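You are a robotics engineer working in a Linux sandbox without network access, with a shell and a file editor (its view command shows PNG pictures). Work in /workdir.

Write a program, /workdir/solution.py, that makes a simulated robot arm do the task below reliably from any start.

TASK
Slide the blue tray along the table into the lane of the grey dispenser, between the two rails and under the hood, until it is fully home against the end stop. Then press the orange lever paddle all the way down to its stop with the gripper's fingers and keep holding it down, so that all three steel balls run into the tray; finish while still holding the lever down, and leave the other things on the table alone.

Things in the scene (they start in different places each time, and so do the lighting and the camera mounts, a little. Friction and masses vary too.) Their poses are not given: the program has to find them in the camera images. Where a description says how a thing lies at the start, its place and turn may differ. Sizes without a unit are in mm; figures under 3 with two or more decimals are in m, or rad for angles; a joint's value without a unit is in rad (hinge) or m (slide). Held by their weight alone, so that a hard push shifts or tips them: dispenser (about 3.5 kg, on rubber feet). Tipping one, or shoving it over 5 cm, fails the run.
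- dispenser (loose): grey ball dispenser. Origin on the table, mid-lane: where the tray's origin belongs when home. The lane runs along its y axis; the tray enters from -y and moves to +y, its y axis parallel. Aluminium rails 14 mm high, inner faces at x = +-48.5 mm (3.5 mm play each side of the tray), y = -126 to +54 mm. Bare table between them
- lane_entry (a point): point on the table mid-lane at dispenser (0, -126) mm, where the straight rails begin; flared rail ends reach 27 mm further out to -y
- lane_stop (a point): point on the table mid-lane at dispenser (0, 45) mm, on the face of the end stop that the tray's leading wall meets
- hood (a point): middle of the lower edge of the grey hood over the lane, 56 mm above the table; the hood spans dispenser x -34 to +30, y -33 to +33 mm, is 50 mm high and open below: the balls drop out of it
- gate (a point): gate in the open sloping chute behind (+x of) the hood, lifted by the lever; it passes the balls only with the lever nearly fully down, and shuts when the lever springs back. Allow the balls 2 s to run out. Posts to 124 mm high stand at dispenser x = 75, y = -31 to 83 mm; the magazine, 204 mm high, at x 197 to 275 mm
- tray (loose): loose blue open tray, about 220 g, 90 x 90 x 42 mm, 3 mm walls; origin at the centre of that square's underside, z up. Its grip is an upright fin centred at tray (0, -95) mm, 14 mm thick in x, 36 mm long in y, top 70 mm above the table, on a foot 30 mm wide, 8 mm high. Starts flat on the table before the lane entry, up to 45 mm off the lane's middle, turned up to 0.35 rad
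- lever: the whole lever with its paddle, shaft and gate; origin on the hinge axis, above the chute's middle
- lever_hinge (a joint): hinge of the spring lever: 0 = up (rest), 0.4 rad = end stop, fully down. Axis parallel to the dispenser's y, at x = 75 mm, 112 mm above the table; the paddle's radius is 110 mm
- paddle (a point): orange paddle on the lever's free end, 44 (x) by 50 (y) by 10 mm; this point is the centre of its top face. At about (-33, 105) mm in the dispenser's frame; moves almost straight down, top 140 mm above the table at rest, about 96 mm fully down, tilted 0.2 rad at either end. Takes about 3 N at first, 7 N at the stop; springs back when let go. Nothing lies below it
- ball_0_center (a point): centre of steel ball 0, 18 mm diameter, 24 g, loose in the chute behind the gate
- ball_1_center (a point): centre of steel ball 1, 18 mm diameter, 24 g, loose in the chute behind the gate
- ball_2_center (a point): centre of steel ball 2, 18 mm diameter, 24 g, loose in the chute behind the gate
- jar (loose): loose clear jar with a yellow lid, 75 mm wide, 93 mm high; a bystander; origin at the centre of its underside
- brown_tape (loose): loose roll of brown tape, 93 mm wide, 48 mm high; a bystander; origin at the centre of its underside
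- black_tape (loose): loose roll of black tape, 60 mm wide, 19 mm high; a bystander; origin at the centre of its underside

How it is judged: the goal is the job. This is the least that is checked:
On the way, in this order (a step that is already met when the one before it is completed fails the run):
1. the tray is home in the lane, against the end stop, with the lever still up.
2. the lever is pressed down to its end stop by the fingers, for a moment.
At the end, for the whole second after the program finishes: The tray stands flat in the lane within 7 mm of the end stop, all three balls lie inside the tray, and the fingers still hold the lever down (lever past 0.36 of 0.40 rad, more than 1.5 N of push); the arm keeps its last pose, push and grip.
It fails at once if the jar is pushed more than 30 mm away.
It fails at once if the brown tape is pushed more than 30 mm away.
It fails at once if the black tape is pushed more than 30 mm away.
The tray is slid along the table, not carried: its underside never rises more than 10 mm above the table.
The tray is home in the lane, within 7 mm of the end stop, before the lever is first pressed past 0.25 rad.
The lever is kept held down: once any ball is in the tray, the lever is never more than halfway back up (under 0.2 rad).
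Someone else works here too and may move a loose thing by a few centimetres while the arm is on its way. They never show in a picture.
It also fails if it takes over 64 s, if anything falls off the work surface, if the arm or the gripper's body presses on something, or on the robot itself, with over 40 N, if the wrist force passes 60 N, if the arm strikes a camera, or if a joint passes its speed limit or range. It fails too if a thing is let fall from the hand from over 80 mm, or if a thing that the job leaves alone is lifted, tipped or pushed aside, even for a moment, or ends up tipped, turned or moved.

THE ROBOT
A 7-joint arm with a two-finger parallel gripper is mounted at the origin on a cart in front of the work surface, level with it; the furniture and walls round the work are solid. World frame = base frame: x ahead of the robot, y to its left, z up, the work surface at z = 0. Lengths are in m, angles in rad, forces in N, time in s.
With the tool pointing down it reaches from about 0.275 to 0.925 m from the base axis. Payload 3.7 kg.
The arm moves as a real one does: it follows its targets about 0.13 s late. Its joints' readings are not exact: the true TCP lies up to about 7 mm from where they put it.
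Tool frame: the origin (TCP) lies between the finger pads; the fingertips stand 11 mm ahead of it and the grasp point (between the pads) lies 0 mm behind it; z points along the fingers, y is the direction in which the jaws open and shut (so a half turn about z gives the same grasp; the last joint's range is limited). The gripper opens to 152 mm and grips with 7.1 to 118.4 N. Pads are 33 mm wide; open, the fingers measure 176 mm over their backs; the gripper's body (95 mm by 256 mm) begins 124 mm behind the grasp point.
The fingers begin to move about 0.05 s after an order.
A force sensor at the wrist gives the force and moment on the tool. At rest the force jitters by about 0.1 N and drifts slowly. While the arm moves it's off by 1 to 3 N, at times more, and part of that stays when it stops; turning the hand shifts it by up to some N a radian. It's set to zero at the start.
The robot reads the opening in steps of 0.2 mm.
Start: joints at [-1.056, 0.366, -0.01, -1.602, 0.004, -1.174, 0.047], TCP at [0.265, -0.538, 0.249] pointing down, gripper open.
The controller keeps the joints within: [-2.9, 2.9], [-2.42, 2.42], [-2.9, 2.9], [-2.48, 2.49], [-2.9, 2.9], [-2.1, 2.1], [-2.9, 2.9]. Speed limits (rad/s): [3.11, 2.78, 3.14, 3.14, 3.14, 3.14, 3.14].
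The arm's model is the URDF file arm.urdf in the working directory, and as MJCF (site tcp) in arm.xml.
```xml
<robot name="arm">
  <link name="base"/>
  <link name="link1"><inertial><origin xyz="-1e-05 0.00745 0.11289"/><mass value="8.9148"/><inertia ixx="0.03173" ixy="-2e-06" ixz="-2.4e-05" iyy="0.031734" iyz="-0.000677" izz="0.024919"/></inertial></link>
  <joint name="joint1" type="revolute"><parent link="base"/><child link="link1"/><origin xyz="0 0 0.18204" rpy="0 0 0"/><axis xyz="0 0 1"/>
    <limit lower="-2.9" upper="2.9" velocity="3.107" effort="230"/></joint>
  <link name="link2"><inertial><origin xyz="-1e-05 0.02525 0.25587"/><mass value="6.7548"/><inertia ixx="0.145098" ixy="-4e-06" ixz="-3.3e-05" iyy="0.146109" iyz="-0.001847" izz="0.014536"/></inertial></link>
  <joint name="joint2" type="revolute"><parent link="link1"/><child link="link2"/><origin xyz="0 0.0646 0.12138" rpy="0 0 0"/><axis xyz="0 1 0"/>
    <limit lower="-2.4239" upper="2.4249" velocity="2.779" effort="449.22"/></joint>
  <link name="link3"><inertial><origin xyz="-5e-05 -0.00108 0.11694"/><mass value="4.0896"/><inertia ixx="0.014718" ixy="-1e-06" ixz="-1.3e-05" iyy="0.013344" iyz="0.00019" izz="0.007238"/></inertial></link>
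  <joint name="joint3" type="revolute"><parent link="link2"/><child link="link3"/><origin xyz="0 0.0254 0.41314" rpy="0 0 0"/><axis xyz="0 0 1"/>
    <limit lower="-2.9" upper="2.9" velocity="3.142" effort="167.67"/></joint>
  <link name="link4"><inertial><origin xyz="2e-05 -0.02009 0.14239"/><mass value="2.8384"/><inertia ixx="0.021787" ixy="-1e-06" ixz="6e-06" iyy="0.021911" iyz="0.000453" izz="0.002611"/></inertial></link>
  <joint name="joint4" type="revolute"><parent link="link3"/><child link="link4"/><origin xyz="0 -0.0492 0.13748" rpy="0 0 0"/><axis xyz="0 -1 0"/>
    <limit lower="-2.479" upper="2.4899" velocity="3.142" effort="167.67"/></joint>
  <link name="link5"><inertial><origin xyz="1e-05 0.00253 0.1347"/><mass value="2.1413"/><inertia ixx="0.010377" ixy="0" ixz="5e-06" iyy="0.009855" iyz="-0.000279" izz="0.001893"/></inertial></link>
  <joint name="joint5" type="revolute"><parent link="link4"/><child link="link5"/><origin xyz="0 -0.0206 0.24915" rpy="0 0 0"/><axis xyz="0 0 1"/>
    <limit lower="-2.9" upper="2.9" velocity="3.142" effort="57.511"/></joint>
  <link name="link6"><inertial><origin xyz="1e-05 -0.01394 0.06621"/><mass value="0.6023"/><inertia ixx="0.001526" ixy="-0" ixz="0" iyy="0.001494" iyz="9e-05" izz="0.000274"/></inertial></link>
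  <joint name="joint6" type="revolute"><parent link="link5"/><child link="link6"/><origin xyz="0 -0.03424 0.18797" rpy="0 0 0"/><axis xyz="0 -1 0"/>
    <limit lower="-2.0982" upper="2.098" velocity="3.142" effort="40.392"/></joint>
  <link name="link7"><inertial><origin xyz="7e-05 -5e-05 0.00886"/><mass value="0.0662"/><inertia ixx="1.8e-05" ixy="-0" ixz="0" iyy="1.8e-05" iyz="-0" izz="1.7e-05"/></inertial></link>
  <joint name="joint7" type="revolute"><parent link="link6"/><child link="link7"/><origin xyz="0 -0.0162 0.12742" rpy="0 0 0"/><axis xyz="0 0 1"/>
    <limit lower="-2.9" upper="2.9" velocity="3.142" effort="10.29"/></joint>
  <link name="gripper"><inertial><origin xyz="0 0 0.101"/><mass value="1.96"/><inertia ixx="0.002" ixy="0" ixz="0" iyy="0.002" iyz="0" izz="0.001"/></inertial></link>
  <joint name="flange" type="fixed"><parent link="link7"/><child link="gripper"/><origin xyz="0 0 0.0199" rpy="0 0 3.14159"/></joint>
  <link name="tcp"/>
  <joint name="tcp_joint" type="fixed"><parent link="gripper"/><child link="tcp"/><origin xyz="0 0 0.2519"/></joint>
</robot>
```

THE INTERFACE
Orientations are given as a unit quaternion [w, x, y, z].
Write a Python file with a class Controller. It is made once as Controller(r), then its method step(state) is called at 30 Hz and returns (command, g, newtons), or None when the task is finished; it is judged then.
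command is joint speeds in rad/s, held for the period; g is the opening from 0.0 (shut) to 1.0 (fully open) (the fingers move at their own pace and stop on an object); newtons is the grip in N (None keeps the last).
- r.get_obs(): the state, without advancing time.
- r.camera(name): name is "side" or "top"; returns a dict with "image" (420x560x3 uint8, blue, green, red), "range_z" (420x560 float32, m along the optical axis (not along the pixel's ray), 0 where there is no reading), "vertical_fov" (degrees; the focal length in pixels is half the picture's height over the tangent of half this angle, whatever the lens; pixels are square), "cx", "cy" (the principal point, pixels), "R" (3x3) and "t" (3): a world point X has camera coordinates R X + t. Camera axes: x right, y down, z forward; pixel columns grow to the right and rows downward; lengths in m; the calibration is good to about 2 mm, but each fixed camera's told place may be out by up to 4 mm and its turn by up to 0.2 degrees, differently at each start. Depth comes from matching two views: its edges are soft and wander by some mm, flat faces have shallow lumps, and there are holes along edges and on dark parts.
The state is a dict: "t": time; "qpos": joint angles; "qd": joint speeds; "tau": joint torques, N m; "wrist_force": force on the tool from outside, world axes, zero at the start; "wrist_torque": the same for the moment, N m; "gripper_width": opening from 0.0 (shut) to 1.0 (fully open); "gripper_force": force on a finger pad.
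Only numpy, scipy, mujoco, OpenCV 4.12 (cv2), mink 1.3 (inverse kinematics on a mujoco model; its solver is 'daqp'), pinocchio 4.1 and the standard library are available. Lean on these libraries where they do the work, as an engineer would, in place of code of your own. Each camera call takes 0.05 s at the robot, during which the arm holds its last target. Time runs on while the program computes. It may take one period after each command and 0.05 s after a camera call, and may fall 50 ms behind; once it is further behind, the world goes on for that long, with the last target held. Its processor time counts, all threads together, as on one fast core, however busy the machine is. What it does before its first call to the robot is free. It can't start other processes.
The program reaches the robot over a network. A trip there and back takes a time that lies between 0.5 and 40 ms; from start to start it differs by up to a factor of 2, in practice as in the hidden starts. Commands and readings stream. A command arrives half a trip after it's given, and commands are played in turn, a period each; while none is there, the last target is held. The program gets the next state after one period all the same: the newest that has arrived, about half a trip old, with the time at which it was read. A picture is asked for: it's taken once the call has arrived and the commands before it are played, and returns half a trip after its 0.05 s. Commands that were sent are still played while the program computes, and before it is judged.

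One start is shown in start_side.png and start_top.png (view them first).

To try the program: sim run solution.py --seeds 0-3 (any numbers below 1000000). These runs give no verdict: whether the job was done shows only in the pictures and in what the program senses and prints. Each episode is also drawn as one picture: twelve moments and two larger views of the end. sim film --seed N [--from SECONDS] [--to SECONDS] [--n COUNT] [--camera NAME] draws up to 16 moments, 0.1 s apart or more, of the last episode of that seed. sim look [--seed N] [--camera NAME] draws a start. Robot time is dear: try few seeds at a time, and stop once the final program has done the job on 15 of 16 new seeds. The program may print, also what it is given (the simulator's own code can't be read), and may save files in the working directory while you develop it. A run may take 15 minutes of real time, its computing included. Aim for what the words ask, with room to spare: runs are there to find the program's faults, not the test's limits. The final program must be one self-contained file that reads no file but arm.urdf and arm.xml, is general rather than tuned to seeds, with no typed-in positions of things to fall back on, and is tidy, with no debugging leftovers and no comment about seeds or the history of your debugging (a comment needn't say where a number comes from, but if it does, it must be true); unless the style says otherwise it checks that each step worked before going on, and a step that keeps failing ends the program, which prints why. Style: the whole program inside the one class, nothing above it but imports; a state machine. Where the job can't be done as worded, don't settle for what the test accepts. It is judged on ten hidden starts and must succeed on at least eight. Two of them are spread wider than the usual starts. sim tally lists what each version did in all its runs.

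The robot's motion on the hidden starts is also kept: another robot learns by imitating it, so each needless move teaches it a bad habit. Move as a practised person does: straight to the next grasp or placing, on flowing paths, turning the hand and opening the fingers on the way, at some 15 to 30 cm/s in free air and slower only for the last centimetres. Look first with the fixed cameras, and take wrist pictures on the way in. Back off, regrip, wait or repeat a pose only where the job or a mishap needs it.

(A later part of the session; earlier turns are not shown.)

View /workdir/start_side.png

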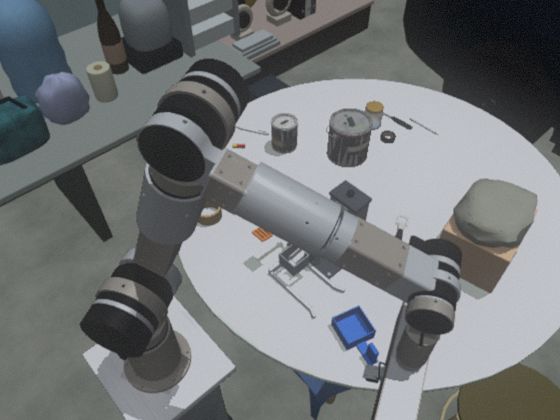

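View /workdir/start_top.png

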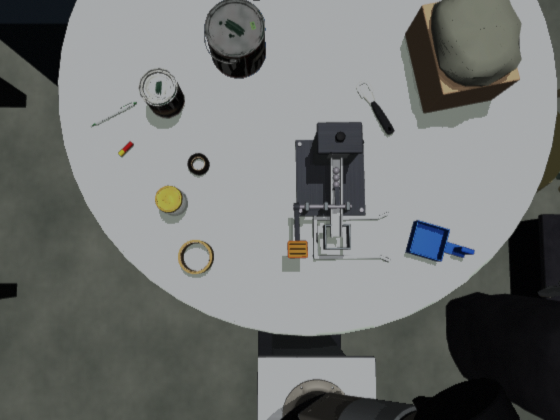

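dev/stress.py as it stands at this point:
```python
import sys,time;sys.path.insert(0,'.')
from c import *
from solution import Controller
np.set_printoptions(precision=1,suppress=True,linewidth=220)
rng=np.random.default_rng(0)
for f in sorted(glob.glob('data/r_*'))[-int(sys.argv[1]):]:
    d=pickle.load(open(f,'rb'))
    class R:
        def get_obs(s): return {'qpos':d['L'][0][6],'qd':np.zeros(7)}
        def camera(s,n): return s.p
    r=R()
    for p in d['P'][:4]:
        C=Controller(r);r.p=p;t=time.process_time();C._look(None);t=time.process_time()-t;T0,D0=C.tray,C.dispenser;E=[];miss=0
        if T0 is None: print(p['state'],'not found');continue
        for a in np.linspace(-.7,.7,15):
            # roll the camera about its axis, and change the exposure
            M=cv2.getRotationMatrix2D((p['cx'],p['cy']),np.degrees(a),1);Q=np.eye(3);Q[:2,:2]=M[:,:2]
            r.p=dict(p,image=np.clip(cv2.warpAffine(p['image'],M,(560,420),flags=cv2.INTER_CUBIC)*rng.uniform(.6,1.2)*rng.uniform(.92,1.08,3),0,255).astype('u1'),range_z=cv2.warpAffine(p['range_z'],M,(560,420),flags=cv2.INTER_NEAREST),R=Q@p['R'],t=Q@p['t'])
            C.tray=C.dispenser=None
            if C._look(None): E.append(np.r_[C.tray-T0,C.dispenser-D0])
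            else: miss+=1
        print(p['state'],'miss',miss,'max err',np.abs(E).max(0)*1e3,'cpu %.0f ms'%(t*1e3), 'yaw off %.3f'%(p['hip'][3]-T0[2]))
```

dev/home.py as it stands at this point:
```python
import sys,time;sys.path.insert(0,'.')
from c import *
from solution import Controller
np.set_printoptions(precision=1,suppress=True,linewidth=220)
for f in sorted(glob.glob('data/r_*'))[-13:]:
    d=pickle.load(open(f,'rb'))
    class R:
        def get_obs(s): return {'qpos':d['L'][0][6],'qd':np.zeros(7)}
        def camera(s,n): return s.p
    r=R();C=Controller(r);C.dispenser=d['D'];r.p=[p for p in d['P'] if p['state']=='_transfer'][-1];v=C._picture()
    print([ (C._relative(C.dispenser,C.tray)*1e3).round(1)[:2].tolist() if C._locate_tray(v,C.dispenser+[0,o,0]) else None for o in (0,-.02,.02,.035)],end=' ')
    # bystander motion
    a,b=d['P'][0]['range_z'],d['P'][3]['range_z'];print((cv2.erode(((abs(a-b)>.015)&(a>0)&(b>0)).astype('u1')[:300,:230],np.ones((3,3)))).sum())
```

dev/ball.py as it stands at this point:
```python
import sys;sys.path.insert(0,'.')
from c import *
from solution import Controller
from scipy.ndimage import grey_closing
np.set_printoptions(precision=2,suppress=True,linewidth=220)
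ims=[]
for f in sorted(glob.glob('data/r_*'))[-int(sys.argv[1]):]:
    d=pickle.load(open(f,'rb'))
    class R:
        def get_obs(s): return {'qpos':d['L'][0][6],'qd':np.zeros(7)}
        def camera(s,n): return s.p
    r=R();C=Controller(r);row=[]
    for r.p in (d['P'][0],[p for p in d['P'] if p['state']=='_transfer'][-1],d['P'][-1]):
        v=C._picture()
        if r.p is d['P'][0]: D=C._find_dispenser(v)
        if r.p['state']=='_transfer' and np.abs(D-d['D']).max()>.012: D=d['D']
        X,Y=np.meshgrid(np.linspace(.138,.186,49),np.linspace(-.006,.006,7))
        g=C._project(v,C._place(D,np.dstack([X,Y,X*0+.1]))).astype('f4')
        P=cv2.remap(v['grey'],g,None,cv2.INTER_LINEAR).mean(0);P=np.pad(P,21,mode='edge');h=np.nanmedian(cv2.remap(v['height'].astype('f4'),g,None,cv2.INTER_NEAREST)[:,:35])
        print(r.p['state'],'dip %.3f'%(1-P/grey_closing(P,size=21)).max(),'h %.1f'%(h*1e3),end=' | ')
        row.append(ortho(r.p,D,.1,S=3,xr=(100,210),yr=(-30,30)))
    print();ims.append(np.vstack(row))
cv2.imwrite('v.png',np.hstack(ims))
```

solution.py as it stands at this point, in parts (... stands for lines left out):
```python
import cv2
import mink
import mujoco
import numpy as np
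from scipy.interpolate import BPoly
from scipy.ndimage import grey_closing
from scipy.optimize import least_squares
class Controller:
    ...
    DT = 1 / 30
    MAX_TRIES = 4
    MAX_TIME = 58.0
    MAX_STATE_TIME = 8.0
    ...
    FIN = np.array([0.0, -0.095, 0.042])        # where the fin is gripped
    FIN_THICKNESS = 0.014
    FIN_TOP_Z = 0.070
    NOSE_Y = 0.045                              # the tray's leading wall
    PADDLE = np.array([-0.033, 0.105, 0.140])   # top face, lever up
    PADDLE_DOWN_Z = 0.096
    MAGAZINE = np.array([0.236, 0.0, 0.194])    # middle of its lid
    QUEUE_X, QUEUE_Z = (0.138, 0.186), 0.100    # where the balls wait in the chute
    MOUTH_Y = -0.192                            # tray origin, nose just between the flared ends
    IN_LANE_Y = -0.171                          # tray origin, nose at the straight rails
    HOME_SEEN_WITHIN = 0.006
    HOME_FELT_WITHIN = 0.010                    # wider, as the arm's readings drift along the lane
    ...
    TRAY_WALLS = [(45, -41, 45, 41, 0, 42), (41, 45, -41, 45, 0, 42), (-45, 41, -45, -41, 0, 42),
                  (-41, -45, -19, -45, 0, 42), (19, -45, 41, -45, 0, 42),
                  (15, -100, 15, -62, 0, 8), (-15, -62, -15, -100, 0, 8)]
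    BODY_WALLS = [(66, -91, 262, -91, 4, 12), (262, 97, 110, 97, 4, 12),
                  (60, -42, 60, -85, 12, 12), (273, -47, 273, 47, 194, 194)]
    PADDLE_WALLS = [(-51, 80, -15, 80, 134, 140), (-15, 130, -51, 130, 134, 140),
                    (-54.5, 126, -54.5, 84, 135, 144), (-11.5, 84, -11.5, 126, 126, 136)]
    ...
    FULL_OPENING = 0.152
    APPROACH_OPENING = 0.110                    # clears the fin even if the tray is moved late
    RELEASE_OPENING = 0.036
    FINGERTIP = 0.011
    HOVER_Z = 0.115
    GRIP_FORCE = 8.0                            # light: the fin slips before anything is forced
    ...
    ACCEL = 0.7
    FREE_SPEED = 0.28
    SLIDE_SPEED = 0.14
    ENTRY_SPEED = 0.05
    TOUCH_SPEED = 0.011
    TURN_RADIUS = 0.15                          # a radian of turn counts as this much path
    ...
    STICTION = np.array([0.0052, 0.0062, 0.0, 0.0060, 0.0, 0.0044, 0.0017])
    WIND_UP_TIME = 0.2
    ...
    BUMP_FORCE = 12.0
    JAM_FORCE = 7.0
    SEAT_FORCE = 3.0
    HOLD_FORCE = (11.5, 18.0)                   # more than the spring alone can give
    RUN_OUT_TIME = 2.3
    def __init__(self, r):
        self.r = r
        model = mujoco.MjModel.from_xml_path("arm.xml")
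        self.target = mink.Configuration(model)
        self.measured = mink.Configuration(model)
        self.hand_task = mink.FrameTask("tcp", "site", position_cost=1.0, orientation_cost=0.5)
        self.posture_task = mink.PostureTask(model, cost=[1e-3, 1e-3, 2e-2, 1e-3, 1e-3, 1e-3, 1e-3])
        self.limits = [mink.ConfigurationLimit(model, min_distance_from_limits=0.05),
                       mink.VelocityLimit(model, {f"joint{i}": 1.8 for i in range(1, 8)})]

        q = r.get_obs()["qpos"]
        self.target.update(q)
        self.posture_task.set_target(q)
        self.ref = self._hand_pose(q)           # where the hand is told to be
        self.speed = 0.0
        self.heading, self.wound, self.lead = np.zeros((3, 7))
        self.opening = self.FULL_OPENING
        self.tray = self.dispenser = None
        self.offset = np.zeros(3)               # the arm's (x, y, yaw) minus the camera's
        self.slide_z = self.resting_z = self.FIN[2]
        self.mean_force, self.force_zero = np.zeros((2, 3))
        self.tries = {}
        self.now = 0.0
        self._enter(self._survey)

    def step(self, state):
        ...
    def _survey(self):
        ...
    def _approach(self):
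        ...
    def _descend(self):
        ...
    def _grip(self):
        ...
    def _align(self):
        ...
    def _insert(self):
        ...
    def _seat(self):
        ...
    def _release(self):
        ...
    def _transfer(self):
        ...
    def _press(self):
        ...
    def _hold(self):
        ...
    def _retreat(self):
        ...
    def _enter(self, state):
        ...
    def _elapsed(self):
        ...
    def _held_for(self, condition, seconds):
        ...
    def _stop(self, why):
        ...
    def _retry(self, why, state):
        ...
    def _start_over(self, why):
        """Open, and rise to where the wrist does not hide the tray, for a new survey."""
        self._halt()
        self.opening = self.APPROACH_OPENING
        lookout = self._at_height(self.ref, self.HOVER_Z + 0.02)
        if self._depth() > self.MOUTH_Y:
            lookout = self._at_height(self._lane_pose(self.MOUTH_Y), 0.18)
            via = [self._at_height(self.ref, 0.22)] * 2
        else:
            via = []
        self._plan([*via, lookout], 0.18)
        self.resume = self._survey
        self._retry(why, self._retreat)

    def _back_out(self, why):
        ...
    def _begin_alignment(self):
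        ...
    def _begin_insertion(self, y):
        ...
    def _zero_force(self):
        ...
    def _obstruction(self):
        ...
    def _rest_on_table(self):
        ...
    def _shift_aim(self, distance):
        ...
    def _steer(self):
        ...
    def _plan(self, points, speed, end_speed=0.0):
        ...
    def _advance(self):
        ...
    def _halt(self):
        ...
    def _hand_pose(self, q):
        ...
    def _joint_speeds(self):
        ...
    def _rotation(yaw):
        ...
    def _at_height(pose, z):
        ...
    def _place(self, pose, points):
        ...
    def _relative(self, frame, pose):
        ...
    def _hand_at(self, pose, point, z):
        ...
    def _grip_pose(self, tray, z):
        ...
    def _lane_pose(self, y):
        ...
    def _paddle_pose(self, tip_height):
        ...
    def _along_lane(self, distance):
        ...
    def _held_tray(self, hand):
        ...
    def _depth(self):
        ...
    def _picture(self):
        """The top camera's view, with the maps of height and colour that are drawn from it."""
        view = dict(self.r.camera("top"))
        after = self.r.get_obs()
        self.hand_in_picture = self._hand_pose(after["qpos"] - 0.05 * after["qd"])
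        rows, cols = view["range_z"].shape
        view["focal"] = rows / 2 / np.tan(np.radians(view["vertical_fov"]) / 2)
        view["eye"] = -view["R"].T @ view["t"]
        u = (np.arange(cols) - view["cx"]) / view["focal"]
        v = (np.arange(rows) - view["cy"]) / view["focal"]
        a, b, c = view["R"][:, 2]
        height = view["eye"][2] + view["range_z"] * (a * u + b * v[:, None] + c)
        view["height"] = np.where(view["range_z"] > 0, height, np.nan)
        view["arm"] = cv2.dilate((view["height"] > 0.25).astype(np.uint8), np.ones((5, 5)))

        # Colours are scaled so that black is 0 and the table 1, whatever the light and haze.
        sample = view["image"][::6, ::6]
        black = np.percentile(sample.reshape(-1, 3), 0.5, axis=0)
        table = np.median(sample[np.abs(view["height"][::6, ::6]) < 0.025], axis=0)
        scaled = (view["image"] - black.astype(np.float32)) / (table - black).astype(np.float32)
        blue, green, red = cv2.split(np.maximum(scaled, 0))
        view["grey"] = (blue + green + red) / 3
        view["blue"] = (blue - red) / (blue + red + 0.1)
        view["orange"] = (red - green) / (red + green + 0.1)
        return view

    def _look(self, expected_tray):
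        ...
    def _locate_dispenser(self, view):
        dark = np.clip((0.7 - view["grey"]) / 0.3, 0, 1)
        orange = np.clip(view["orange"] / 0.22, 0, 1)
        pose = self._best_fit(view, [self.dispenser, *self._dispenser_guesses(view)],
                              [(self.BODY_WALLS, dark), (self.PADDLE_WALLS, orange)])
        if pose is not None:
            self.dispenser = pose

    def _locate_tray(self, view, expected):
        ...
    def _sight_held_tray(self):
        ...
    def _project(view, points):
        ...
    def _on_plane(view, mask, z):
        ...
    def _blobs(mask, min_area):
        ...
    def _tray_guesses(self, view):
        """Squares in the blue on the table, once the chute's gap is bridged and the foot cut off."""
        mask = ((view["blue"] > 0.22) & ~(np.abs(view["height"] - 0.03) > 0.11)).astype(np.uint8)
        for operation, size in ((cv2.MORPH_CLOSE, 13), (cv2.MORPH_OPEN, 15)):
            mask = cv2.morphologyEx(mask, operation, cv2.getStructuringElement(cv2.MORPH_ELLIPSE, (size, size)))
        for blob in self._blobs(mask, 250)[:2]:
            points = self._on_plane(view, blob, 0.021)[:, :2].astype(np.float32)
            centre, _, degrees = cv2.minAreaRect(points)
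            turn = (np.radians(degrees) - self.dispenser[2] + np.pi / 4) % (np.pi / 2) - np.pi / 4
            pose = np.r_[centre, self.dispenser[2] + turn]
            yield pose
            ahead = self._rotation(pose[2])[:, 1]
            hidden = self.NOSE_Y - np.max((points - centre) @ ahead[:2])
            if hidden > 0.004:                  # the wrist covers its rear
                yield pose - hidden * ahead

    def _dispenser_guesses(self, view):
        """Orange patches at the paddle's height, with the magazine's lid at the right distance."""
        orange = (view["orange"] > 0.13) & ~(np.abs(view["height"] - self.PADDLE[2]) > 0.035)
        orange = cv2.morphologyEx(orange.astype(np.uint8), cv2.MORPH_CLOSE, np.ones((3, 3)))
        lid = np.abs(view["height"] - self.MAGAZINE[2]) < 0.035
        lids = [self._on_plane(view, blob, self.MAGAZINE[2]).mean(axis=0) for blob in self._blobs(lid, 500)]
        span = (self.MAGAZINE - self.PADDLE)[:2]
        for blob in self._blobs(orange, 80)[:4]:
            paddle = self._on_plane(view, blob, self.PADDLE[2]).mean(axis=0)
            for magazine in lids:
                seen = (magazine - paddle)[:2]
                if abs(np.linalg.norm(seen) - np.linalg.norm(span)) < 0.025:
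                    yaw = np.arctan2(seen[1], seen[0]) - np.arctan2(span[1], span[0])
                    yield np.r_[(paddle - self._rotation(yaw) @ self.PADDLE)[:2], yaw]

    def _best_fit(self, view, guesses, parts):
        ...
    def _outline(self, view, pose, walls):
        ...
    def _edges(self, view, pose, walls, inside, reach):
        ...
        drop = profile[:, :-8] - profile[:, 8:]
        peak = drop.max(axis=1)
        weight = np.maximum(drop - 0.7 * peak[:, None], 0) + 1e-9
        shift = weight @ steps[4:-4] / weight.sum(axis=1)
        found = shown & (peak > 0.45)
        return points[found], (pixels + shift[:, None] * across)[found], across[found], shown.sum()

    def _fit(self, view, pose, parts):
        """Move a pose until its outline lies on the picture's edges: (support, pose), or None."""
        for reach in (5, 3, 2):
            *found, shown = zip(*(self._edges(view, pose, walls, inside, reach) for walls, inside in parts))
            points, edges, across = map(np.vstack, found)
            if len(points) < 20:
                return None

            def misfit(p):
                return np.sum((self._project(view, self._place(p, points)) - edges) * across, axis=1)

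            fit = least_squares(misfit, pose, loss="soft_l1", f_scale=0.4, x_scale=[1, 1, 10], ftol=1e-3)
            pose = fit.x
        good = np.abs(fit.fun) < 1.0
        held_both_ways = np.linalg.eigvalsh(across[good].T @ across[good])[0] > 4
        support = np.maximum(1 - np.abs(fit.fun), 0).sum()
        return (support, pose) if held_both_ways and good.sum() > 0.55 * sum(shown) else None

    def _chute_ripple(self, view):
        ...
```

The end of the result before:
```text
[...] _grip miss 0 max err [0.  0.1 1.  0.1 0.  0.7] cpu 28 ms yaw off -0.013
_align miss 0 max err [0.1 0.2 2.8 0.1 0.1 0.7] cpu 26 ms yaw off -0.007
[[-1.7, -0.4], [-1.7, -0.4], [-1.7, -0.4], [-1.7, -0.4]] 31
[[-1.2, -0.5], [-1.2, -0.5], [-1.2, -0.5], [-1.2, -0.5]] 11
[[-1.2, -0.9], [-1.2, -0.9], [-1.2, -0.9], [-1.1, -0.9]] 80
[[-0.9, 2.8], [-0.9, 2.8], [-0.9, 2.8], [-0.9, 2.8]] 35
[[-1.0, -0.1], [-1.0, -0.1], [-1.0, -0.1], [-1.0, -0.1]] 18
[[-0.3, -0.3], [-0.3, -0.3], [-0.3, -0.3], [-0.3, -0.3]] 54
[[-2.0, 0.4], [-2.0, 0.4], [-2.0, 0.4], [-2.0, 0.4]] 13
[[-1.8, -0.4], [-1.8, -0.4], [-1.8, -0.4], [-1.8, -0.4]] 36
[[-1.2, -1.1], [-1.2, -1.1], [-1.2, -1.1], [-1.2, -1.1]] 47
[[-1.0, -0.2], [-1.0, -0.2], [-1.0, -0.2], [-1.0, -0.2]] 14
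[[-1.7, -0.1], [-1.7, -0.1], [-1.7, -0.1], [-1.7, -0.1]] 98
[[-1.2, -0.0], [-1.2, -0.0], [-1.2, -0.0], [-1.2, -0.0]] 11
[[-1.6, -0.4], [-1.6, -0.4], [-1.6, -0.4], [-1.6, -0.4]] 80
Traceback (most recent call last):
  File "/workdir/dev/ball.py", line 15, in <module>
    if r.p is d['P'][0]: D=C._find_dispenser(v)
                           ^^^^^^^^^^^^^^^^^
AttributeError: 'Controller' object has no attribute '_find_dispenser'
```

```bash
cd /workdir; python3 - <<'E'
s=open('solution.py').read()
def R(a,b,n=1):
    global s
    assert s.count(a)==n,(a,s.count(a)); s=s.replace(a,b)
a=s.index('        view["height"] = np.where');b=s.index('        view["grey"] =')
s=s[:a]+'''        height[view["range_z"] <= 0] = np.nan

        # Heights and colours are taken relative to the table's, as depth bias and light vary.
        table = np.abs(height[::6, ::6]) < 0.03
        view["height"] = height - np.median(height[::6, ::6][table])
        view["arm"] = cv2.dilate((view["height"] > 0.25).astype(np.uint8), np.ones((5, 5)))
        white = np.median(view["image"][::6, ::6][table], axis=0).astype(np.float32)
        blue, green, red = cv2.split(view["image"] / white)
'''+s[b:]
R('(0.7 - view["grey"])','(0.72 - view["grey"])')
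R('(view["orange"] > 0.13) & ~(np.abs(view["height"] - self.PADDLE[2]) > 0.035)','(view["orange"] > 0.08) & (np.abs(view["height"] - self.PADDLE[2]) < 0.035)')
R('view["orange"] / 0.22','view["orange"] / 0.18')
R('self.MAGAZINE[2]) < 0.035','self.MAGAZINE[2]) < 0.03')
open('solution.py','w').write(s)
s=open('dev/ball.py').read().replace("D=C._find_dispenser(v)","C._locate_dispenser(v);D=C.dispenser");open('dev/ball.py','w').write(s)
E
python3 dev/stress.py 13 | awk '{print $2,$3}' | sort | uniq -c; python3 dev/home.py | cut -c1-60; python3 dev/ball.py 13
cat > dev/fault.py <<'E'

_B2 = Controller
class Controller(_B2):
    mode=None;done=False
    def _look(s,e):
        ok=super()._look(e);n=s.state.__name__
        if s.mode is None:
            s.mode=min([(.5251,'late'),(.476,'blind')],key=lambda m:abs(m[0]-s.dispenser[0]))[1];print('FAULT',s.mode)
        if s.mode=='late' and n=='_approach' and not s.done: s.tray=s.tray+[.038,0,0];s.done=True
        if s.mode=='blind' and n in('_grip','_align'): return False
        return ok
E
cat solution.py dev/tail.py dev/fault.py > dev/faulty.py; for s in 2 9; do sim run dev/faulty.py --seeds $s | cut -c1-170; done
```

```text
     52 miss 0
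[[-1.6, -0.5], [-1.6, -0.5], [-1.6, -0.5], [-1.6, -0.5]] 31
[[-1.2, -0.5], [-1.2, -0.5], [-1.2, -0.5], [-1.2, -0.5]] 11
[[-1.2, -0.9], [-1.2, -0.9], [-1.2, -0.9], [-1.1, -0.9]] 80
[[-0.9, 2.7], [-0.9, 2.7], [-0.9, 2.7], [-0.9, 2.7]] 35
[[-1.0, -0.1], [-1.0, -0.1], [-1.0, -0.1], [-1.0, -0.1]] 18
[[-0.3, -0.3], [-0.3, -0.3], [-0.3, -0.3], [-0.3, -0.3]] 54
[[-2.0, 0.4], [-2.0, 0.4], [-2.0, 0.4], [-2.0, 0.4]] 13
[[-1.7, -0.4], [-1.7, -0.4], [-1.7, -0.4], [-1.7, -0.4]] 36
[[-1.2, -1.1], [-1.2, -1.1], [-1.2, -1.1], [-1.2, -1.1]] 47
[[-1.0, -0.2], [-1.0, -0.2], [-1.0, -0.2], [-1.0, -0.2]] 14
[[-1.7, -0.1], [-1.7, -0.1], [-1.7, -0.1], [-1.7, -0.1]] 98
[[-1.2, -0.0], [-1.2, -0.0], [-1.2, -0.0], [-1.2, -0.0]] 11
[[-1.6, -0.4], [-1.6, -0.4], [-1.6, -0.4], [-1.6, -0.4]] 80
_survey dip 0.218 h 100.7 | _transfer dip 0.211 h 97.1 | _hold dip 0.042 h 91.2 | 
_survey dip 0.265 h 97.8 | _transfer dip 0.270 h 99.1 | _hold dip 0.025 h 88.9 | 
_survey dip 0.126 h 102.6 | _transfer dip 0.125 h 99.4 | _hold dip 0.000 h 88.3 | 
_survey dip 0.369 h 104.3 | _transfer dip 0.363 h 100.2 | _hold dip 0.102 h 91.4 | 
_survey dip 0.190 h 98.0 | _transfer dip 0.191 h 99.4 | _hold dip 0.005 h 91.4 | 
_survey dip 0.263 h 105.9 | _transfer dip 0.260 h 103.7 | _hold dip 0.004 h 93.8 | 
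_survey dip 0.224 h 103.7 | _transfer dip 0.239 h 103.3 | _hold dip 0.003 h 89.2 | 
_survey dip 0.279 h 102.0 | _transfer dip 0.275 h 107.2 | _hold dip 0.002 h 95.9 | 
_survey dip 0.225 h 102.5 | _transfer dip 0.221 h 99.5 | _hold dip 0.012 h 89.4 | 
_survey dip 0.340 h 103.1 | _transfer dip 0.340 h 99.6 | _hold dip 0.004 h 93.5 | 
_survey dip 0.218 h 100.7 | _transfer dip 0.206 h 101.5 | _hold dip 0.034 h 89.7 | 
_survey dip 0.265 h 97.8 | _transfer dip 0.249 h 100.3 | _hold dip 0.029 h 87.6 | 
_survey dip 0.126 h 102.6 | _transfer dip 0.130 h 100.4 | _hold dip 0.001 h 90.6 | 
seed 2: ran (16.48 s)
  peaks (forces smoothed over 0.04 s; joint_speed as a share of its limit): {'wrist_N': 17.86, 'joint_speed': 0.37}
  printed:
    FAULT late
    0.00 _approach F [0. 0. 0.] True rel [ 0.0096 -0.2331 -0.317 ] D [ 0.525   0.0765 -0.1619] off [0. 0. 0.] depth -0.5711 z 0.2488
    1.88 _descend  F [-0.2  0.1 -0.1] True rel [ 0.047 -0.227 -0.317] D [ 0.525   0.0764 -0.1618] off [0. 0. 0.] depth -0.2388 z 0.1365
    2.77 _grip     F [-1.6 -0.7 -1.2]  rel [ 0.047 -0.227 -0.317] D [ 0.525   0.0764 -0.1618] off [0. 0. 0.] depth -0.2270 z 0.0487
    Trying again: the tray sits badly in the hand.
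    3.13 _retreat  F [ 0.2 -0.2  1.4] True rel [ 0.0185 -0.2383  0.0262] D [ 0.525   0.0765 -0.1621] off [0. 0. 0.] depth -0.2275 z 0.0427
    4.22 _survey   F [ 0.8 -0.2  0.9]  rel [ 0.0185 -0.2383  0.0262] D [ 0.525   0.0765 -0.1621] off [0. 0. 0.] depth -0.2266 z 0.1348
    4.26 _approach F [ 0.7 -0.5  0.9] True rel [ 0.0182 -0.2374  0.0057] D [ 0.525   0.0764 -0.1619] off [0. 0. 0.] depth -0.2266 z 0.1348
    4.81 _descend  F [1.1 0.4 0.8] True rel [ 0.0182 -0.2374  0.0066] D [ 0.5251  0.0765 -0.1619] off [0. 0. 0.] depth -0.2339 z 0.1320
    5.53 _grip     F [-0.8 -0.1 -1.8]  rel [ 0.0182 -0.2374  0.0066] D [ 0.5251  0.0765 -0.1619] off [0. 0. 0.] depth -0.2377 z 0.0490
    5.96 _align    F [0.  0.4 0.7] True rel [ 0.0239 -0.2375  0.0167] D [ 0.525   0.0765 -0.162 ] off [-0.006  -0.     -0.0081] depth -0.2376 z 0.0426
    6.64 _insert   F [-0.7 -0.  -1.5] True rel [ 0.0008 -0.2045  0.0012] D [ 0.525   0.0765 -0.162 ] off [-0.006   0.0008 -0.0109] depth -0.2047 z 0.0435
    8.56 _seat     F [ 0.4  1.  -1.5]  rel [ 0.0008 -0.2045  0.0012] D [ 0.525   0.0765 -0.162 ] off [-0.006   0.0008 -0.0109] depth -0.0119 z 0.0434
    9.12 _release  F [  0.7 -10.4   2.1]  rel [ 0.0008 -0.2045  0.0012] D [ 0.525   0.0765 -0.162 ] off [-0.006   0.0008 -0.0109] depth -0.0017 z 0.0426
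    9.29 _transfer F [ 0.1 -0.5  0.3] False rel [ 0.0004 -0.2048  0.    ] D [ 0.5253  0.0768 -0.1608] off [-0.006   0.0008 -0.0109] depth -0.0019 z 0.0429
    10.95 _press    F [ 0.4  2.7 -0.3] True rel [-0.0017  0.0002 -0.009 ] D [ 0.5253  0.0768 -0.1608] off [-0.006   0.0008 -0.0109] depth 0.1946 z 0.1834
    12.83 _hold     F [-5.3 -3.1 14.8]  rel [-0.0017  0.0002 -0.009 ] D [ 0.5253  0.0768 -0.1608] off [-0.006   0.0008 -0.0109] depth 0.2000 z 0.1075
    Done: the tray is home, the lever is held on its stop, the balls have left the chute.
    15.13 end       F [-3.8 -1.5 16.7]  rel [-0.0017  0.0002 -0.009 ] D [ 0.5253  0.0768 -0.1608] off [-0.006   0.0008 -0.0109] depth 0.2002 z 0.1073
seed 2 drawn, picture: /workdir/pics/film_21_2.png
1 run
seed 9: ran (15.6 s)
  peaks (forces smoothed over 0.04 s; joint_speed as a share of its limit): {'wrist_N': 15.92, 'joint_speed': 0.2}
  printed:
    FAULT blind
    0.00 _approach F [0. 0. 0.] True rel [ 0.0195 -0.2233  0.2946] D [0.476  0.1644 0.1115] off [0. 0. 0.] depth -0.5851 z 0.2488
    2.25 _descend  F [1.2 1.8 0.7] True rel [ 0.0196 -0.2233  0.2925] D [0.476  0.1644 0.1115] off [0. 0. 0.] depth -0.2277 z 0.1358
    2.97 _grip     F [-0.8 -1.8 -1.4]  rel [ 0.0196 -0.2233  0.2925] D [0.476  0.1644 0.1115] off [0. 0. 0.] depth -0.2236 z 0.0489
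    3.40 _align    F [ 0.3 -0.3  1.1] True rel [ 0.0284 -0.2208  0.3033] D [0.4759 0.1644 0.1115] off [0. 0. 0.] depth -0.2238 z 0.0425
    4.33 _insert   F [-0.4 -1.5  3.8] True rel [ 0.0084 -0.1976  0.0311] D [0.476  0.1644 0.1115] off [0. 0. 0.] depth -0.1999 z 0.0424
    Trying again: the tray jams in the lane.
    4.88 _retreat  F [ -4.6 -15.8   4.4]  rel [ 0.0084 -0.1976  0.0311] D [0.476  0.1644 0.1115] off [-0.0041 -0.0005  0.    ] depth -0.1751 z 0.0424
    5.58 _grip     F [-0.2 -0.7 -1.1]  rel [ 0.0084 -0.1976  0.0311] D [0.476  0.1644 0.1115] off [-0.0041 -0.0005  0.    ] depth -0.2112 z 0.0428
    5.71 _align    F [-0.2 -0.8 -1. ] True rel [ 0.0071 -0.2096  0.0078] D [0.4761 0.1651 0.1109] off [-0.0041 -0.0005  0.    ] depth -0.2119 z 0.0428
    6.06 _insert   F [-0.3 -1.2 -1.3] True rel [ 0.0034 -0.2017  0.0055] D [0.4761 0.1651 0.1109] off [-0.0041 -0.0005  0.    ] depth -0.2039 z 0.0427
    7.97 _seat     F [-0.2  0.5  0.7]  rel [ 0.0034 -0.2017  0.0055] D [0.4761 0.1651 0.1109] off [-0.0041 -0.0005  0.    ] depth -0.0121 z 0.0424
    8.34 _release  F [-0.7 -5.5  1.7]  rel [ 0.0034 -0.2017  0.0055] D [0.4761 0.1651 0.1109] off [-0.0041 -0.0005  0.    ] depth -0.0043 z 0.0424
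    8.51 _transfer F [-0.4 -1.7  0.4] False rel [ 0.0033 -0.2017  0.0053] D [0.4762 0.1651 0.1112] off [-0.0041 -0.0005  0.    ] depth -0.0041 z 0.0424
    10.16 _press    F [-0.3  2.6  0.2] True rel [ 0.0018 -0.0006  0.0045] D [0.4762 0.1651 0.1112] off [-0.0041 -0.0005  0.    ] depth 0.1942 z 0.1867
    11.92 _hold     F [-1.5 -6.7 11.5]  rel [ 0.0018 -0.0006  0.0045] D [0.4762 0.1651 0.1112] off [-0.0041 -0.0005  0.    ] depth 0.2008 z 0.1086
    Done: the tray is home, the lever is held on its stop, the balls have left the chute.
    14.25 end       F [-2.  -1.9 14.6]  rel [ 0.0018 -0.0006  0.0045] D [0.4762 0.1651 0.1112] off [-0.0041 -0.0005  0.    ] depth 0.2011 z 0.1084
seed 9 drawn, picture: /workdir/pics/film_22_9.png
1 run
```

```bash
cd /workdir; python3 - <<'E'
s=open('solution.py').read()
def R(a,b,n=1):
    global s
    assert s.count(a)==n,(a,s.count(a)); s=s.replace(a,b)
R('''        """Open, and rise to where the wrist does not hide the tray, for a new survey."""
        self._halt()
        self.opening = self.APPROACH_OPENING
        lookout = self._at_height(self.ref, self.HOVER_Z + 0.02)
        if self._depth() > self.MOUTH_Y:
            lookout = self._at_height(self._lane_pose(self.MOUTH_Y), 0.18)
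            via = [self._at_height(self.ref, 0.22)] * 2
        else:
            via = []
        self._plan([*via, lookout], 0.18)
''','''        """Let go, and rise to where the wrist does not hide the tray, for a new survey."""
        self._halt()
        if self.hand[2] - self.FINGERTIP < self.FIN_TOP_Z:
            self.opening = self.APPROACH_OPENING
        if self._depth() > self.MOUTH_Y:
            up = self._at_height(self.ref, 0.22)
            points = [up, up, self._at_height(self._lane_pose(self.MOUTH_Y), 0.18)]
        else:
            points = [self._at_height(self.ref, self.HOVER_Z + 0.02)]
        self._plan(points, 0.18)
''')
R('''        self.heading, self.wound, self.lead = np.zeros((3, 7))
''','''        self.heading = np.zeros(7)              # way each joint last moved, -1 to 1
        self.wound = np.zeros(7)                # how far its servo has wound up that way
        self.lead = np.zeros(7)
''')
R('''        self.slide_z = self.resting_z = self.FIN[2]
''','''        self.slide_z = self.FIN[2]              # height the hand is told to slide at
        self.resting_z = self.FIN[2]            # hand's height when the tray last bore on the table
''')
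R('''        self.tries = {}
''','''        self.drag = 0.0                         # force along the lane just before the end stop
        self.ripple_with_balls = 0.0
        self.resume = None                      # state that follows a retreat
        self.tries = {}
''')
R('''            mask = cv2.morphologyEx(mask, operation, cv2.getStructuringElement(cv2.MORPH_ELLIPSE, (size, size)))
''','''            disc = cv2.getStructuringElement(cv2.MORPH_ELLIPSE, (size, size))
            mask = cv2.morphologyEx(mask, operation, disc)
''')
R('''    def _fit(self, view, pose, parts):
        """Move a pose until its outline lies on the picture's edges: (support, pose), or None."""
''','''    def _fit(self, view, pose, parts):
        """Move a pose until its outline lies on the picture's edges: (support, pose), or None.

        Each part is a list of walls and an image that is 1 inside them.
        """
''')
open('solution.py','w').write(s)
E
sed -n 1,330p solution.py; sim run solution.py --seeds 100-107
```

```text
import cv2
import mink
import mujoco
import numpy as np
from scipy.interpolate import BPoly
from scipy.ndimage import grey_closing
from scipy.optimize import least_squares


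class Controller:
    """Slides the tray home in the dispenser's lane, then presses the lever and holds it.

    A state machine; self.state is the method that is run each period:
    survey, approach, descend, grip, align, insert, seat, release, transfer, press, hold,
    and retreat after a mishap. Poses of things are (x, y, yaw) in the world as the top
    camera sees it; poses of the hand, which points down, are (x, y, z, yaw).
    """

    DT = 1 / 30
    MAX_TRIES = 4
    MAX_TIME = 58.0
    MAX_STATE_TIME = 8.0

    # Geometry, in the frame of the tray or of the dispenser.
    FIN = np.array([0.0, -0.095, 0.042])        # where the fin is gripped
    FIN_THICKNESS = 0.014
    FIN_TOP_Z = 0.070
    NOSE_Y = 0.045                              # the tray's leading wall
    PADDLE = np.array([-0.033, 0.105, 0.140])   # top face, lever up
    PADDLE_DOWN_Z = 0.096
    MAGAZINE = np.array([0.236, 0.0, 0.194])    # middle of its lid
    QUEUE_X, QUEUE_Z = (0.138, 0.186), 0.100    # where the balls wait in the chute
    MOUTH_Y = -0.192                            # tray origin, nose just between the flared ends
    IN_LANE_Y = -0.171                          # tray origin, nose at the straight rails
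    HOME_SEEN_WITHIN = 0.006
    HOME_FELT_WITHIN = 0.010                    # wider, as the arm's readings drift along the lane

    # Outlines, as upright walls (x0, y0, x1, y1, foot, top) in mm, the outside on the right.
    TRAY_WALLS = [(45, -41, 45, 41, 0, 42), (41, 45, -41, 45, 0, 42), (-45, 41, -45, -41, 0, 42),
                  (-41, -45, -19, -45, 0, 42), (19, -45, 41, -45, 0, 42),
                  (15, -100, 15, -62, 0, 8), (-15, -62, -15, -100, 0, 8)]
    BODY_WALLS = [(66, -91, 262, -91, 4, 12), (262, 97, 110, 97, 4, 12),
                  (60, -42, 60, -85, 12, 12), (273, -47, 273, 47, 194, 194)]
    PADDLE_WALLS = [(-51, 80, -15, 80, 134, 140), (-15, 130, -51, 130, 134, 140),
                    (-54.5, 126, -54.5, 84, 135, 144), (-11.5, 84, -11.5, 126, 126, 136)]

    # Hand.
    FULL_OPENING = 0.152
    APPROACH_OPENING = 0.110                    # clears the fin even if the tray is moved late
    RELEASE_OPENING = 0.036
    FINGERTIP = 0.011
    HOVER_Z = 0.115
    GRIP_FORCE = 8.0                            # light: the fin slips before anything is forced

    # Motion.
    ACCEL = 0.7
    FREE_SPEED = 0.28
    SLIDE_SPEED = 0.14
    ENTRY_SPEED = 0.05
    TOUCH_SPEED = 0.011
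    TURN_RADIUS = 0.15                          # a radian of turn counts as this much path

    # A joint that reverses sticks until its servo has wound up, so its target is given a lead.
    STICTION = np.array([0.0052, 0.0062, 0.0, 0.0060, 0.0, 0.0044, 0.0017])
    WIND_UP_TIME = 0.2

    # Forces and waits.
    BUMP_FORCE = 12.0
    JAM_FORCE = 7.0
    SEAT_FORCE = 3.0
    HOLD_FORCE = (11.5, 18.0)                   # more than the spring alone can give
    RUN_OUT_TIME = 2.3

    def __init__(self, r):
        self.r = r
        model = mujoco.MjModel.from_xml_path("arm.xml")
        self.target = mink.Configuration(model)
        self.measured = mink.Configuration(model)
        self.hand_task = mink.FrameTask("tcp", "site", position_cost=1.0, orientation_cost=0.5)
        self.posture_task = mink.PostureTask(model, cost=[1e-3, 1e-3, 2e-2, 1e-3, 1e-3, 1e-3, 1e-3])
        self.limits = [mink.ConfigurationLimit(model, min_distance_from_limits=0.05),
                       mink.VelocityLimit(model, {f"joint{i}": 1.8 for i in range(1, 8)})]

        q = r.get_obs()["qpos"]
        self.target.update(q)
        self.posture_task.set_target(q)
        self.ref = self._hand_pose(q)           # where the hand is told to be
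        self.speed = 0.0
        self.heading = np.zeros(7)              # way each joint last moved, -1 to 1
        self.wound = np.zeros(7)                # how far its servo has wound up that way
        self.lead = np.zeros(7)
        self.opening = self.FULL_OPENING
        self.tray = self.dispenser = None
        self.offset = np.zeros(3)               # the arm's (x, y, yaw) minus the camera's
        self.slide_z = self.FIN[2]              # height the hand is told to slide at
        self.resting_z = self.FIN[2]            # hand's height when the tray last bore on the table
        self.mean_force, self.force_zero = np.zeros((2, 3))
        self.drag = 0.0                         # force along the lane just before the end stop
        self.ripple_with_balls = 0.0
        self.resume = None                      # state that follows a retreat
        self.tries = {}
        self.now = 0.0
        self._enter(self._survey)

    def step(self, state):
        self.now = state["t"]
        self.hand = self._hand_pose(state["qpos"])
        self.width = state["gripper_width"] * self.FULL_OPENING
        self.mean_force += 0.3 * (state["wrist_force"] - self.mean_force)
        self.force = state["wrist_force"] - self.force_zero
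        if self.now > self.MAX_TIME or self._elapsed() > self.MAX_STATE_TIME:
            self._stop(f"out of time in step '{self.state.__name__.strip('_')}'")
        else:
            self.state()
        if self.state is None:
            return None
        return self._joint_speeds(), self.opening / self.FULL_OPENING, self.GRIP_FORCE

    # ------------------------------------------------------------------ states

    def _survey(self):
        """Find the dispenser and the tray, and set off for the fin."""
        if not self._look(self.tray):
            missing = "dispenser" if self.dispenser is None else "tray"
            self._retry(f"the {missing} is not seen", self._survey)
            return
        hover = self._grip_pose(self.tray, self.HOVER_Z)
        above = self._at_height(hover, np.clip(self.ref[2], self.HOVER_Z, 0.2))
        self.opening = self.APPROACH_OPENING
        self._plan([above, hover], self.FREE_SPEED, end_speed=0.08)
        self._enter(self._approach)

    def _approach(self):
        """Swing over the fin, and look again there: things may have been moved meanwhile."""
        if not self._advance():
            return
        self._look(self.tray)
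        grip = self._grip_pose(self.tray, self.FIN[2])
        above = self._at_height(grip, self.HOVER_Z - 0.010)
        self._plan([above, above, grip], self.SLIDE_SPEED)
        self._zero_force()
        self._enter(self._descend)

    def _descend(self):
        """Lower the open fingers round the fin; they start to close once past its top."""
        if self.hand[2] - self.FINGERTIP < self.FIN_TOP_Z - 0.003:
            self.opening = self.APPROACH_OPENING / 2
        if self.force[2] > self.BUMP_FORCE:
            self._start_over("the fingers land on something")
        elif self._advance():
            self.opening = 0.0
            self._enter(self._grip)

    def _grip(self):
        """Wait for the fingers to close, and check that they hold the fin."""
        if self.width > self.FIN_THICKNESS + 0.025:
            self._zero_force()
        if not self._held_for(abs(self.width - self.FIN_THICKNESS) < 0.003, 0.1):
            if self._elapsed() > 1.5:
                self._start_over("the fingers do not close on the fin")
            return
        self.slide_z = self.resting_z = self.hand[2]
        x, y, yaw = self._relative(self.dispenser, self._held_tray(self.hand))
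        if y > self.IN_LANE_Y and abs(x) < 0.010 and abs(yaw) < 0.1:
            self._begin_insertion(y)
        elif self._sight_held_tray():
            self._begin_alignment()
        else:
            self._start_over("the tray sits badly in the hand")

    def _align(self):
        """Slide the tray square to the mouth of the lane, and check its aim there."""
        self._rest_on_table()
        if self.width < self.FIN_THICKNESS / 2:
            self._start_over("the fin slips out")
        elif np.linalg.norm(self._obstruction()) > self.JAM_FORCE + 2.0:
            self._back_out("the tray is blocked on its way to the lane")
        elif self._advance():
            self._sight_held_tray()
            x, y, yaw = self._relative(self.dispenser, self._held_tray(self.ref))
            if abs(x) < 0.010 and abs(yaw) < 0.1:
                self._begin_insertion(y)
            else:
                self._back_out("the tray does not line up with the lane")

    def _insert(self):
        """Slide along the lane, gently until between the rails, to just short of the end stop."""
        self._rest_on_table()
        self._steer()
        if self._depth() > self.IN_LANE_Y:
            self.top_speed = self.SLIDE_SPEED
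        if self.width < self.FIN_THICKNESS / 2:
            self._start_over("the fin slips out")
        elif self._obstruction()[1] < -self.JAM_FORCE:
            self._shift_aim(np.clip(0.002 * self._obstruction()[0], -0.004, 0.004))
            self._back_out("the tray jams in the lane")
        elif self._advance():
            self._plan([self._along_lane(0.018)], self.TOUCH_SPEED, end_speed=self.TOUCH_SPEED)
            self.drag = min(self._obstruction()[1], 0.0)
            self._enter(self._seat)

    def _seat(self):
        """Creep on until the end stop pushes back, where it should."""
        self._rest_on_table()
        self._steer()
        pushed_back = self._obstruction()[1] < self.drag - self.SEAT_FORCE
        if pushed_back and self._depth() > -self.HOME_FELT_WITHIN:
            self._halt()
            self.opening = self.RELEASE_OPENING
            self._enter(self._release)
        elif self._obstruction()[1] < -self.JAM_FORCE or self._advance():
            self._back_out("the end stop is not felt where it should be")

    def _release(self):
        """Once the fingers are off the fin, see where the paddle is and set off for it."""
        if self.width < self.RELEASE_OPENING - 0.010:
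            return
        self._look(self._held_tray(self.hand))
        over = self._paddle_pose(self.PADDLE[2] + 0.015)
        self._plan([self._at_height(self.ref, 0.17), self._at_height(self.ref, 0.22),
                    self._at_height(over, 0.25), over], self.FREE_SPEED, end_speed=0.07)
        self._zero_force()
        self._enter(self._transfer)

    def _transfer(self):
        """Arc over the hood, shutting the fingers; over the paddle, see that the tray stayed home."""
        if self.hand[2] - self.FINGERTIP > self.FIN_TOP_Z + 0.014:
            self.opening = 0.0
        if np.linalg.norm(self.force) > self.BUMP_FORCE + 4.0:
            self._start_over("the hand bumps into something on its way to the paddle")
        elif self._advance():
            view = self._picture()
            self.ripple_with_balls = self._chute_ripple(view)
            seen = self._locate_tray(view, self.dispenser)
            if seen and self._relative(self.dispenser, self.tray)[1] < -self.HOME_SEEN_WITHIN:
                self._start_over("the tray is not home")
            else:
                self._zero_force()
                self._enter(self._press)

    def _press(self):
        """Push the paddle down, slowly at the last, until its stop is felt."""
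        height = self.ref[2] - self.FINGERTIP - self.PADDLE_DOWN_Z
        if self.force[2] > self.HOLD_FORCE[0]:
            if self.hand[2] - self.FINGERTIP - self.PADDLE_DOWN_Z > 0.015:
                self._stop("the lever sticks before it is down")
            else:
                self.ref[2] = self.hand[2]
                self._enter(self._hold)
        elif height < -0.020:
            self._start_over("the fingers miss the paddle")
        else:
            self.ref[2] -= np.interp(height, [0.007, 0.024], [self.TOUCH_SPEED, 0.07]) * self.DT

    def _hold(self):
        """Keep the lever on its stop until the balls have run out."""
        error = self.force[2] - np.clip(self.force[2], *self.HOLD_FORCE)
        self.ref[2] += np.clip(0.0005 * error, -0.002, 0.002) * self.DT
        if self._elapsed() < self.RUN_OUT_TIME or self.force[2] < self.HOLD_FORCE[0] - 1.5:
            return
        if self._chute_ripple(self._picture()) > 0.6 * self.ripple_with_balls:
            self._retry("the balls are not seen to leave the chute", self._hold)
        else:
            print("Done: the tray is home, the lever is held on its stop, the balls have left the chute.")
            self.state = None

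    def _retreat(self):
        """Follow the path of a recovery, let the arm settle, and resume."""
        if self._held_for(self._advance(), 0.25):
            self._enter(self.resume)

    # ------------------------------------------------------------- transitions

    def _enter(self, state):
        self.state = state
        self.entered = self.last_false = self.now

    def _elapsed(self):
        return self.now - self.entered

    def _held_for(self, condition, seconds):
        if not condition:
            self.last_false = self.now
        return self.now - self.last_false >= seconds

    def _stop(self, why):
        print(f"Giving up: {why}.")
        self.state = None

    def _retry(self, why, state):
        """Enter state, unless this failure keeps recurring."""
        self.tries[why] = self.tries.get(why, 0) + 1
        if self.tries[why] >= self.MAX_TRIES:
            self._stop(why)
        else:
            print(f"Trying again: {why}.")
            self._enter(state)

    def _start_over(self, why):
        """Let go, and rise to where the wrist does not hide the tray, for a new survey."""
        self._halt()
        if self.hand[2] - self.FINGERTIP < self.FIN_TOP_Z:
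            self.opening = self.APPROACH_OPENING
        if self._depth() > self.MOUTH_Y:
            up = self._at_height(self.ref, 0.22)
            points = [up, up, self._at_height(self._lane_pose(self.MOUTH_Y), 0.18)]
        else:
            points = [self._at_height(self.ref, self.HOVER_Z + 0.02)]
        self._plan(points, 0.18)
        self.resume = self._survey
        self._retry(why, self._retreat)

    def _back_out(self, why):
        """Draw the tray back, clear of the rails, to be lined up anew."""
        self._halt()
        self._plan([self._along_lane(min(self.MOUTH_Y - self._depth(), 0.0) - 0.018)], self.SLIDE_SPEED)
        self.resume = self._grip
        self._retry(why, self._retreat)

    def _begin_alignment(self):
        """Sideways and square first, then forward, so that the tray clears the rails' ends."""
        corner = self._lane_pose(min((self._depth() + self.MOUTH_Y) / 2, self.MOUTH_Y - 0.018))
        self._plan([corner, corner, self._lane_pose(self.MOUTH_Y)], 0.10, end_speed=0.04)
        self._enter(self._align)

    def _begin_insertion(self, y):
        """Control points crowded at the start take out what is left of the error early."""
        stations = np.minimum(y + np.array([0.004, 0.004, 0.012, 0.022, 0.042, np.inf]), -0.006)
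        self._plan([self._lane_pose(s) for s in stations], self.ENTRY_SPEED, end_speed=self.TOUCH_SPEED)
        self._enter(self._insert)
seed 100: ran (13.73 s)
  peaks (forces smoothed over 0.04 s; joint_speed as a share of its limit): {'wrist_N': 18.35, 'joint_speed': 0.25}
  printed:
    Done: the tray is home, the lever is held on its stop, the balls have left the chute.
seed 101: ran (13.49 s)
  peaks (forces smoothed over 0.04 s; joint_speed as a share of its limit): {'wrist_N': 15.65, 'joint_speed': 0.27}
  printed:
    Done: the tray is home, the lever is held on its stop, the balls have left the chute.
seed 102: ran (13.33 s)
  peaks (forces smoothed over 0.04 s; joint_speed as a share of its limit): {'wrist_N': 17.23, 'joint_speed': 0.29}
  printed:
    Done: the tray is home, the lever is held on its stop, the balls have left the chute.
seed 103: ran (14.39 s)
  peaks (forces smoothed over 0.04 s; joint_speed as a share of its limit): {'wrist_N': 15.74, 'joint_speed': 0.19}
  printed:
    Done: the tray is home, the lever is held on its stop, the balls have left the chute.
seed 104: ran (13.46 s)
  peaks (forces smoothed over 0.04 s; joint_speed as a share of its limit): {'wrist_N': 16.2, 'joint_speed': 0.32}
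  printed:
    Done: the tray is home, the lever is held on its stop, the balls have left the chute.
seed 105: ran (13.79 s)
  peaks (forces smoothed over 0.04 s; joint_speed as a share of its limit): {'wrist_N': 16.67, 'joint_speed': 0.25}
  printed:
    Done: the tray is home, the lever is held on its stop, the balls have left the chute.
seed 106: ran (21.06 s)
  peaks (forces smoothed over 0.04 s; joint_speed as a share of its limit): {'wrist_N': 16.29, 'joint_speed': 0.29}
  printed:
    Trying again: the balls are not seen to leave the chute.
    Trying again: the balls are not seen to leave the chute.
    Trying again: the balls are not seen to leave the chute.
    Giving up: the balls are not seen to leave the chute.
seed 107: ran (14.09 s)
  peaks (forces smoothed over 0.04 s; joint_speed as a share of its limit): {'wrist_N': 18.04, 'joint_speed': 0.21}
  printed:
    Done: the tray is home, the lever is held on its stop, the balls have left the chute.
seed 100 drawn, picture: /workdir/pics/film_30_100.png
seed 101 drawn, picture: /workdir/pics/film_30_101.png
seed 102 drawn, picture: /workdir/pics/film_30_102.png
seed 103 drawn, picture: /workdir/pics/film_30_103.png
seed 104 drawn, picture: /workdir/pics/film_30_104.png
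seed 105 drawn, picture: /workdir/pics/film_30_105.png
seed 106 drawn, picture: /workdir/pics/film_30_106.png
seed 107 drawn, picture: /workdir/pics/film_30_107.png
8 run
```

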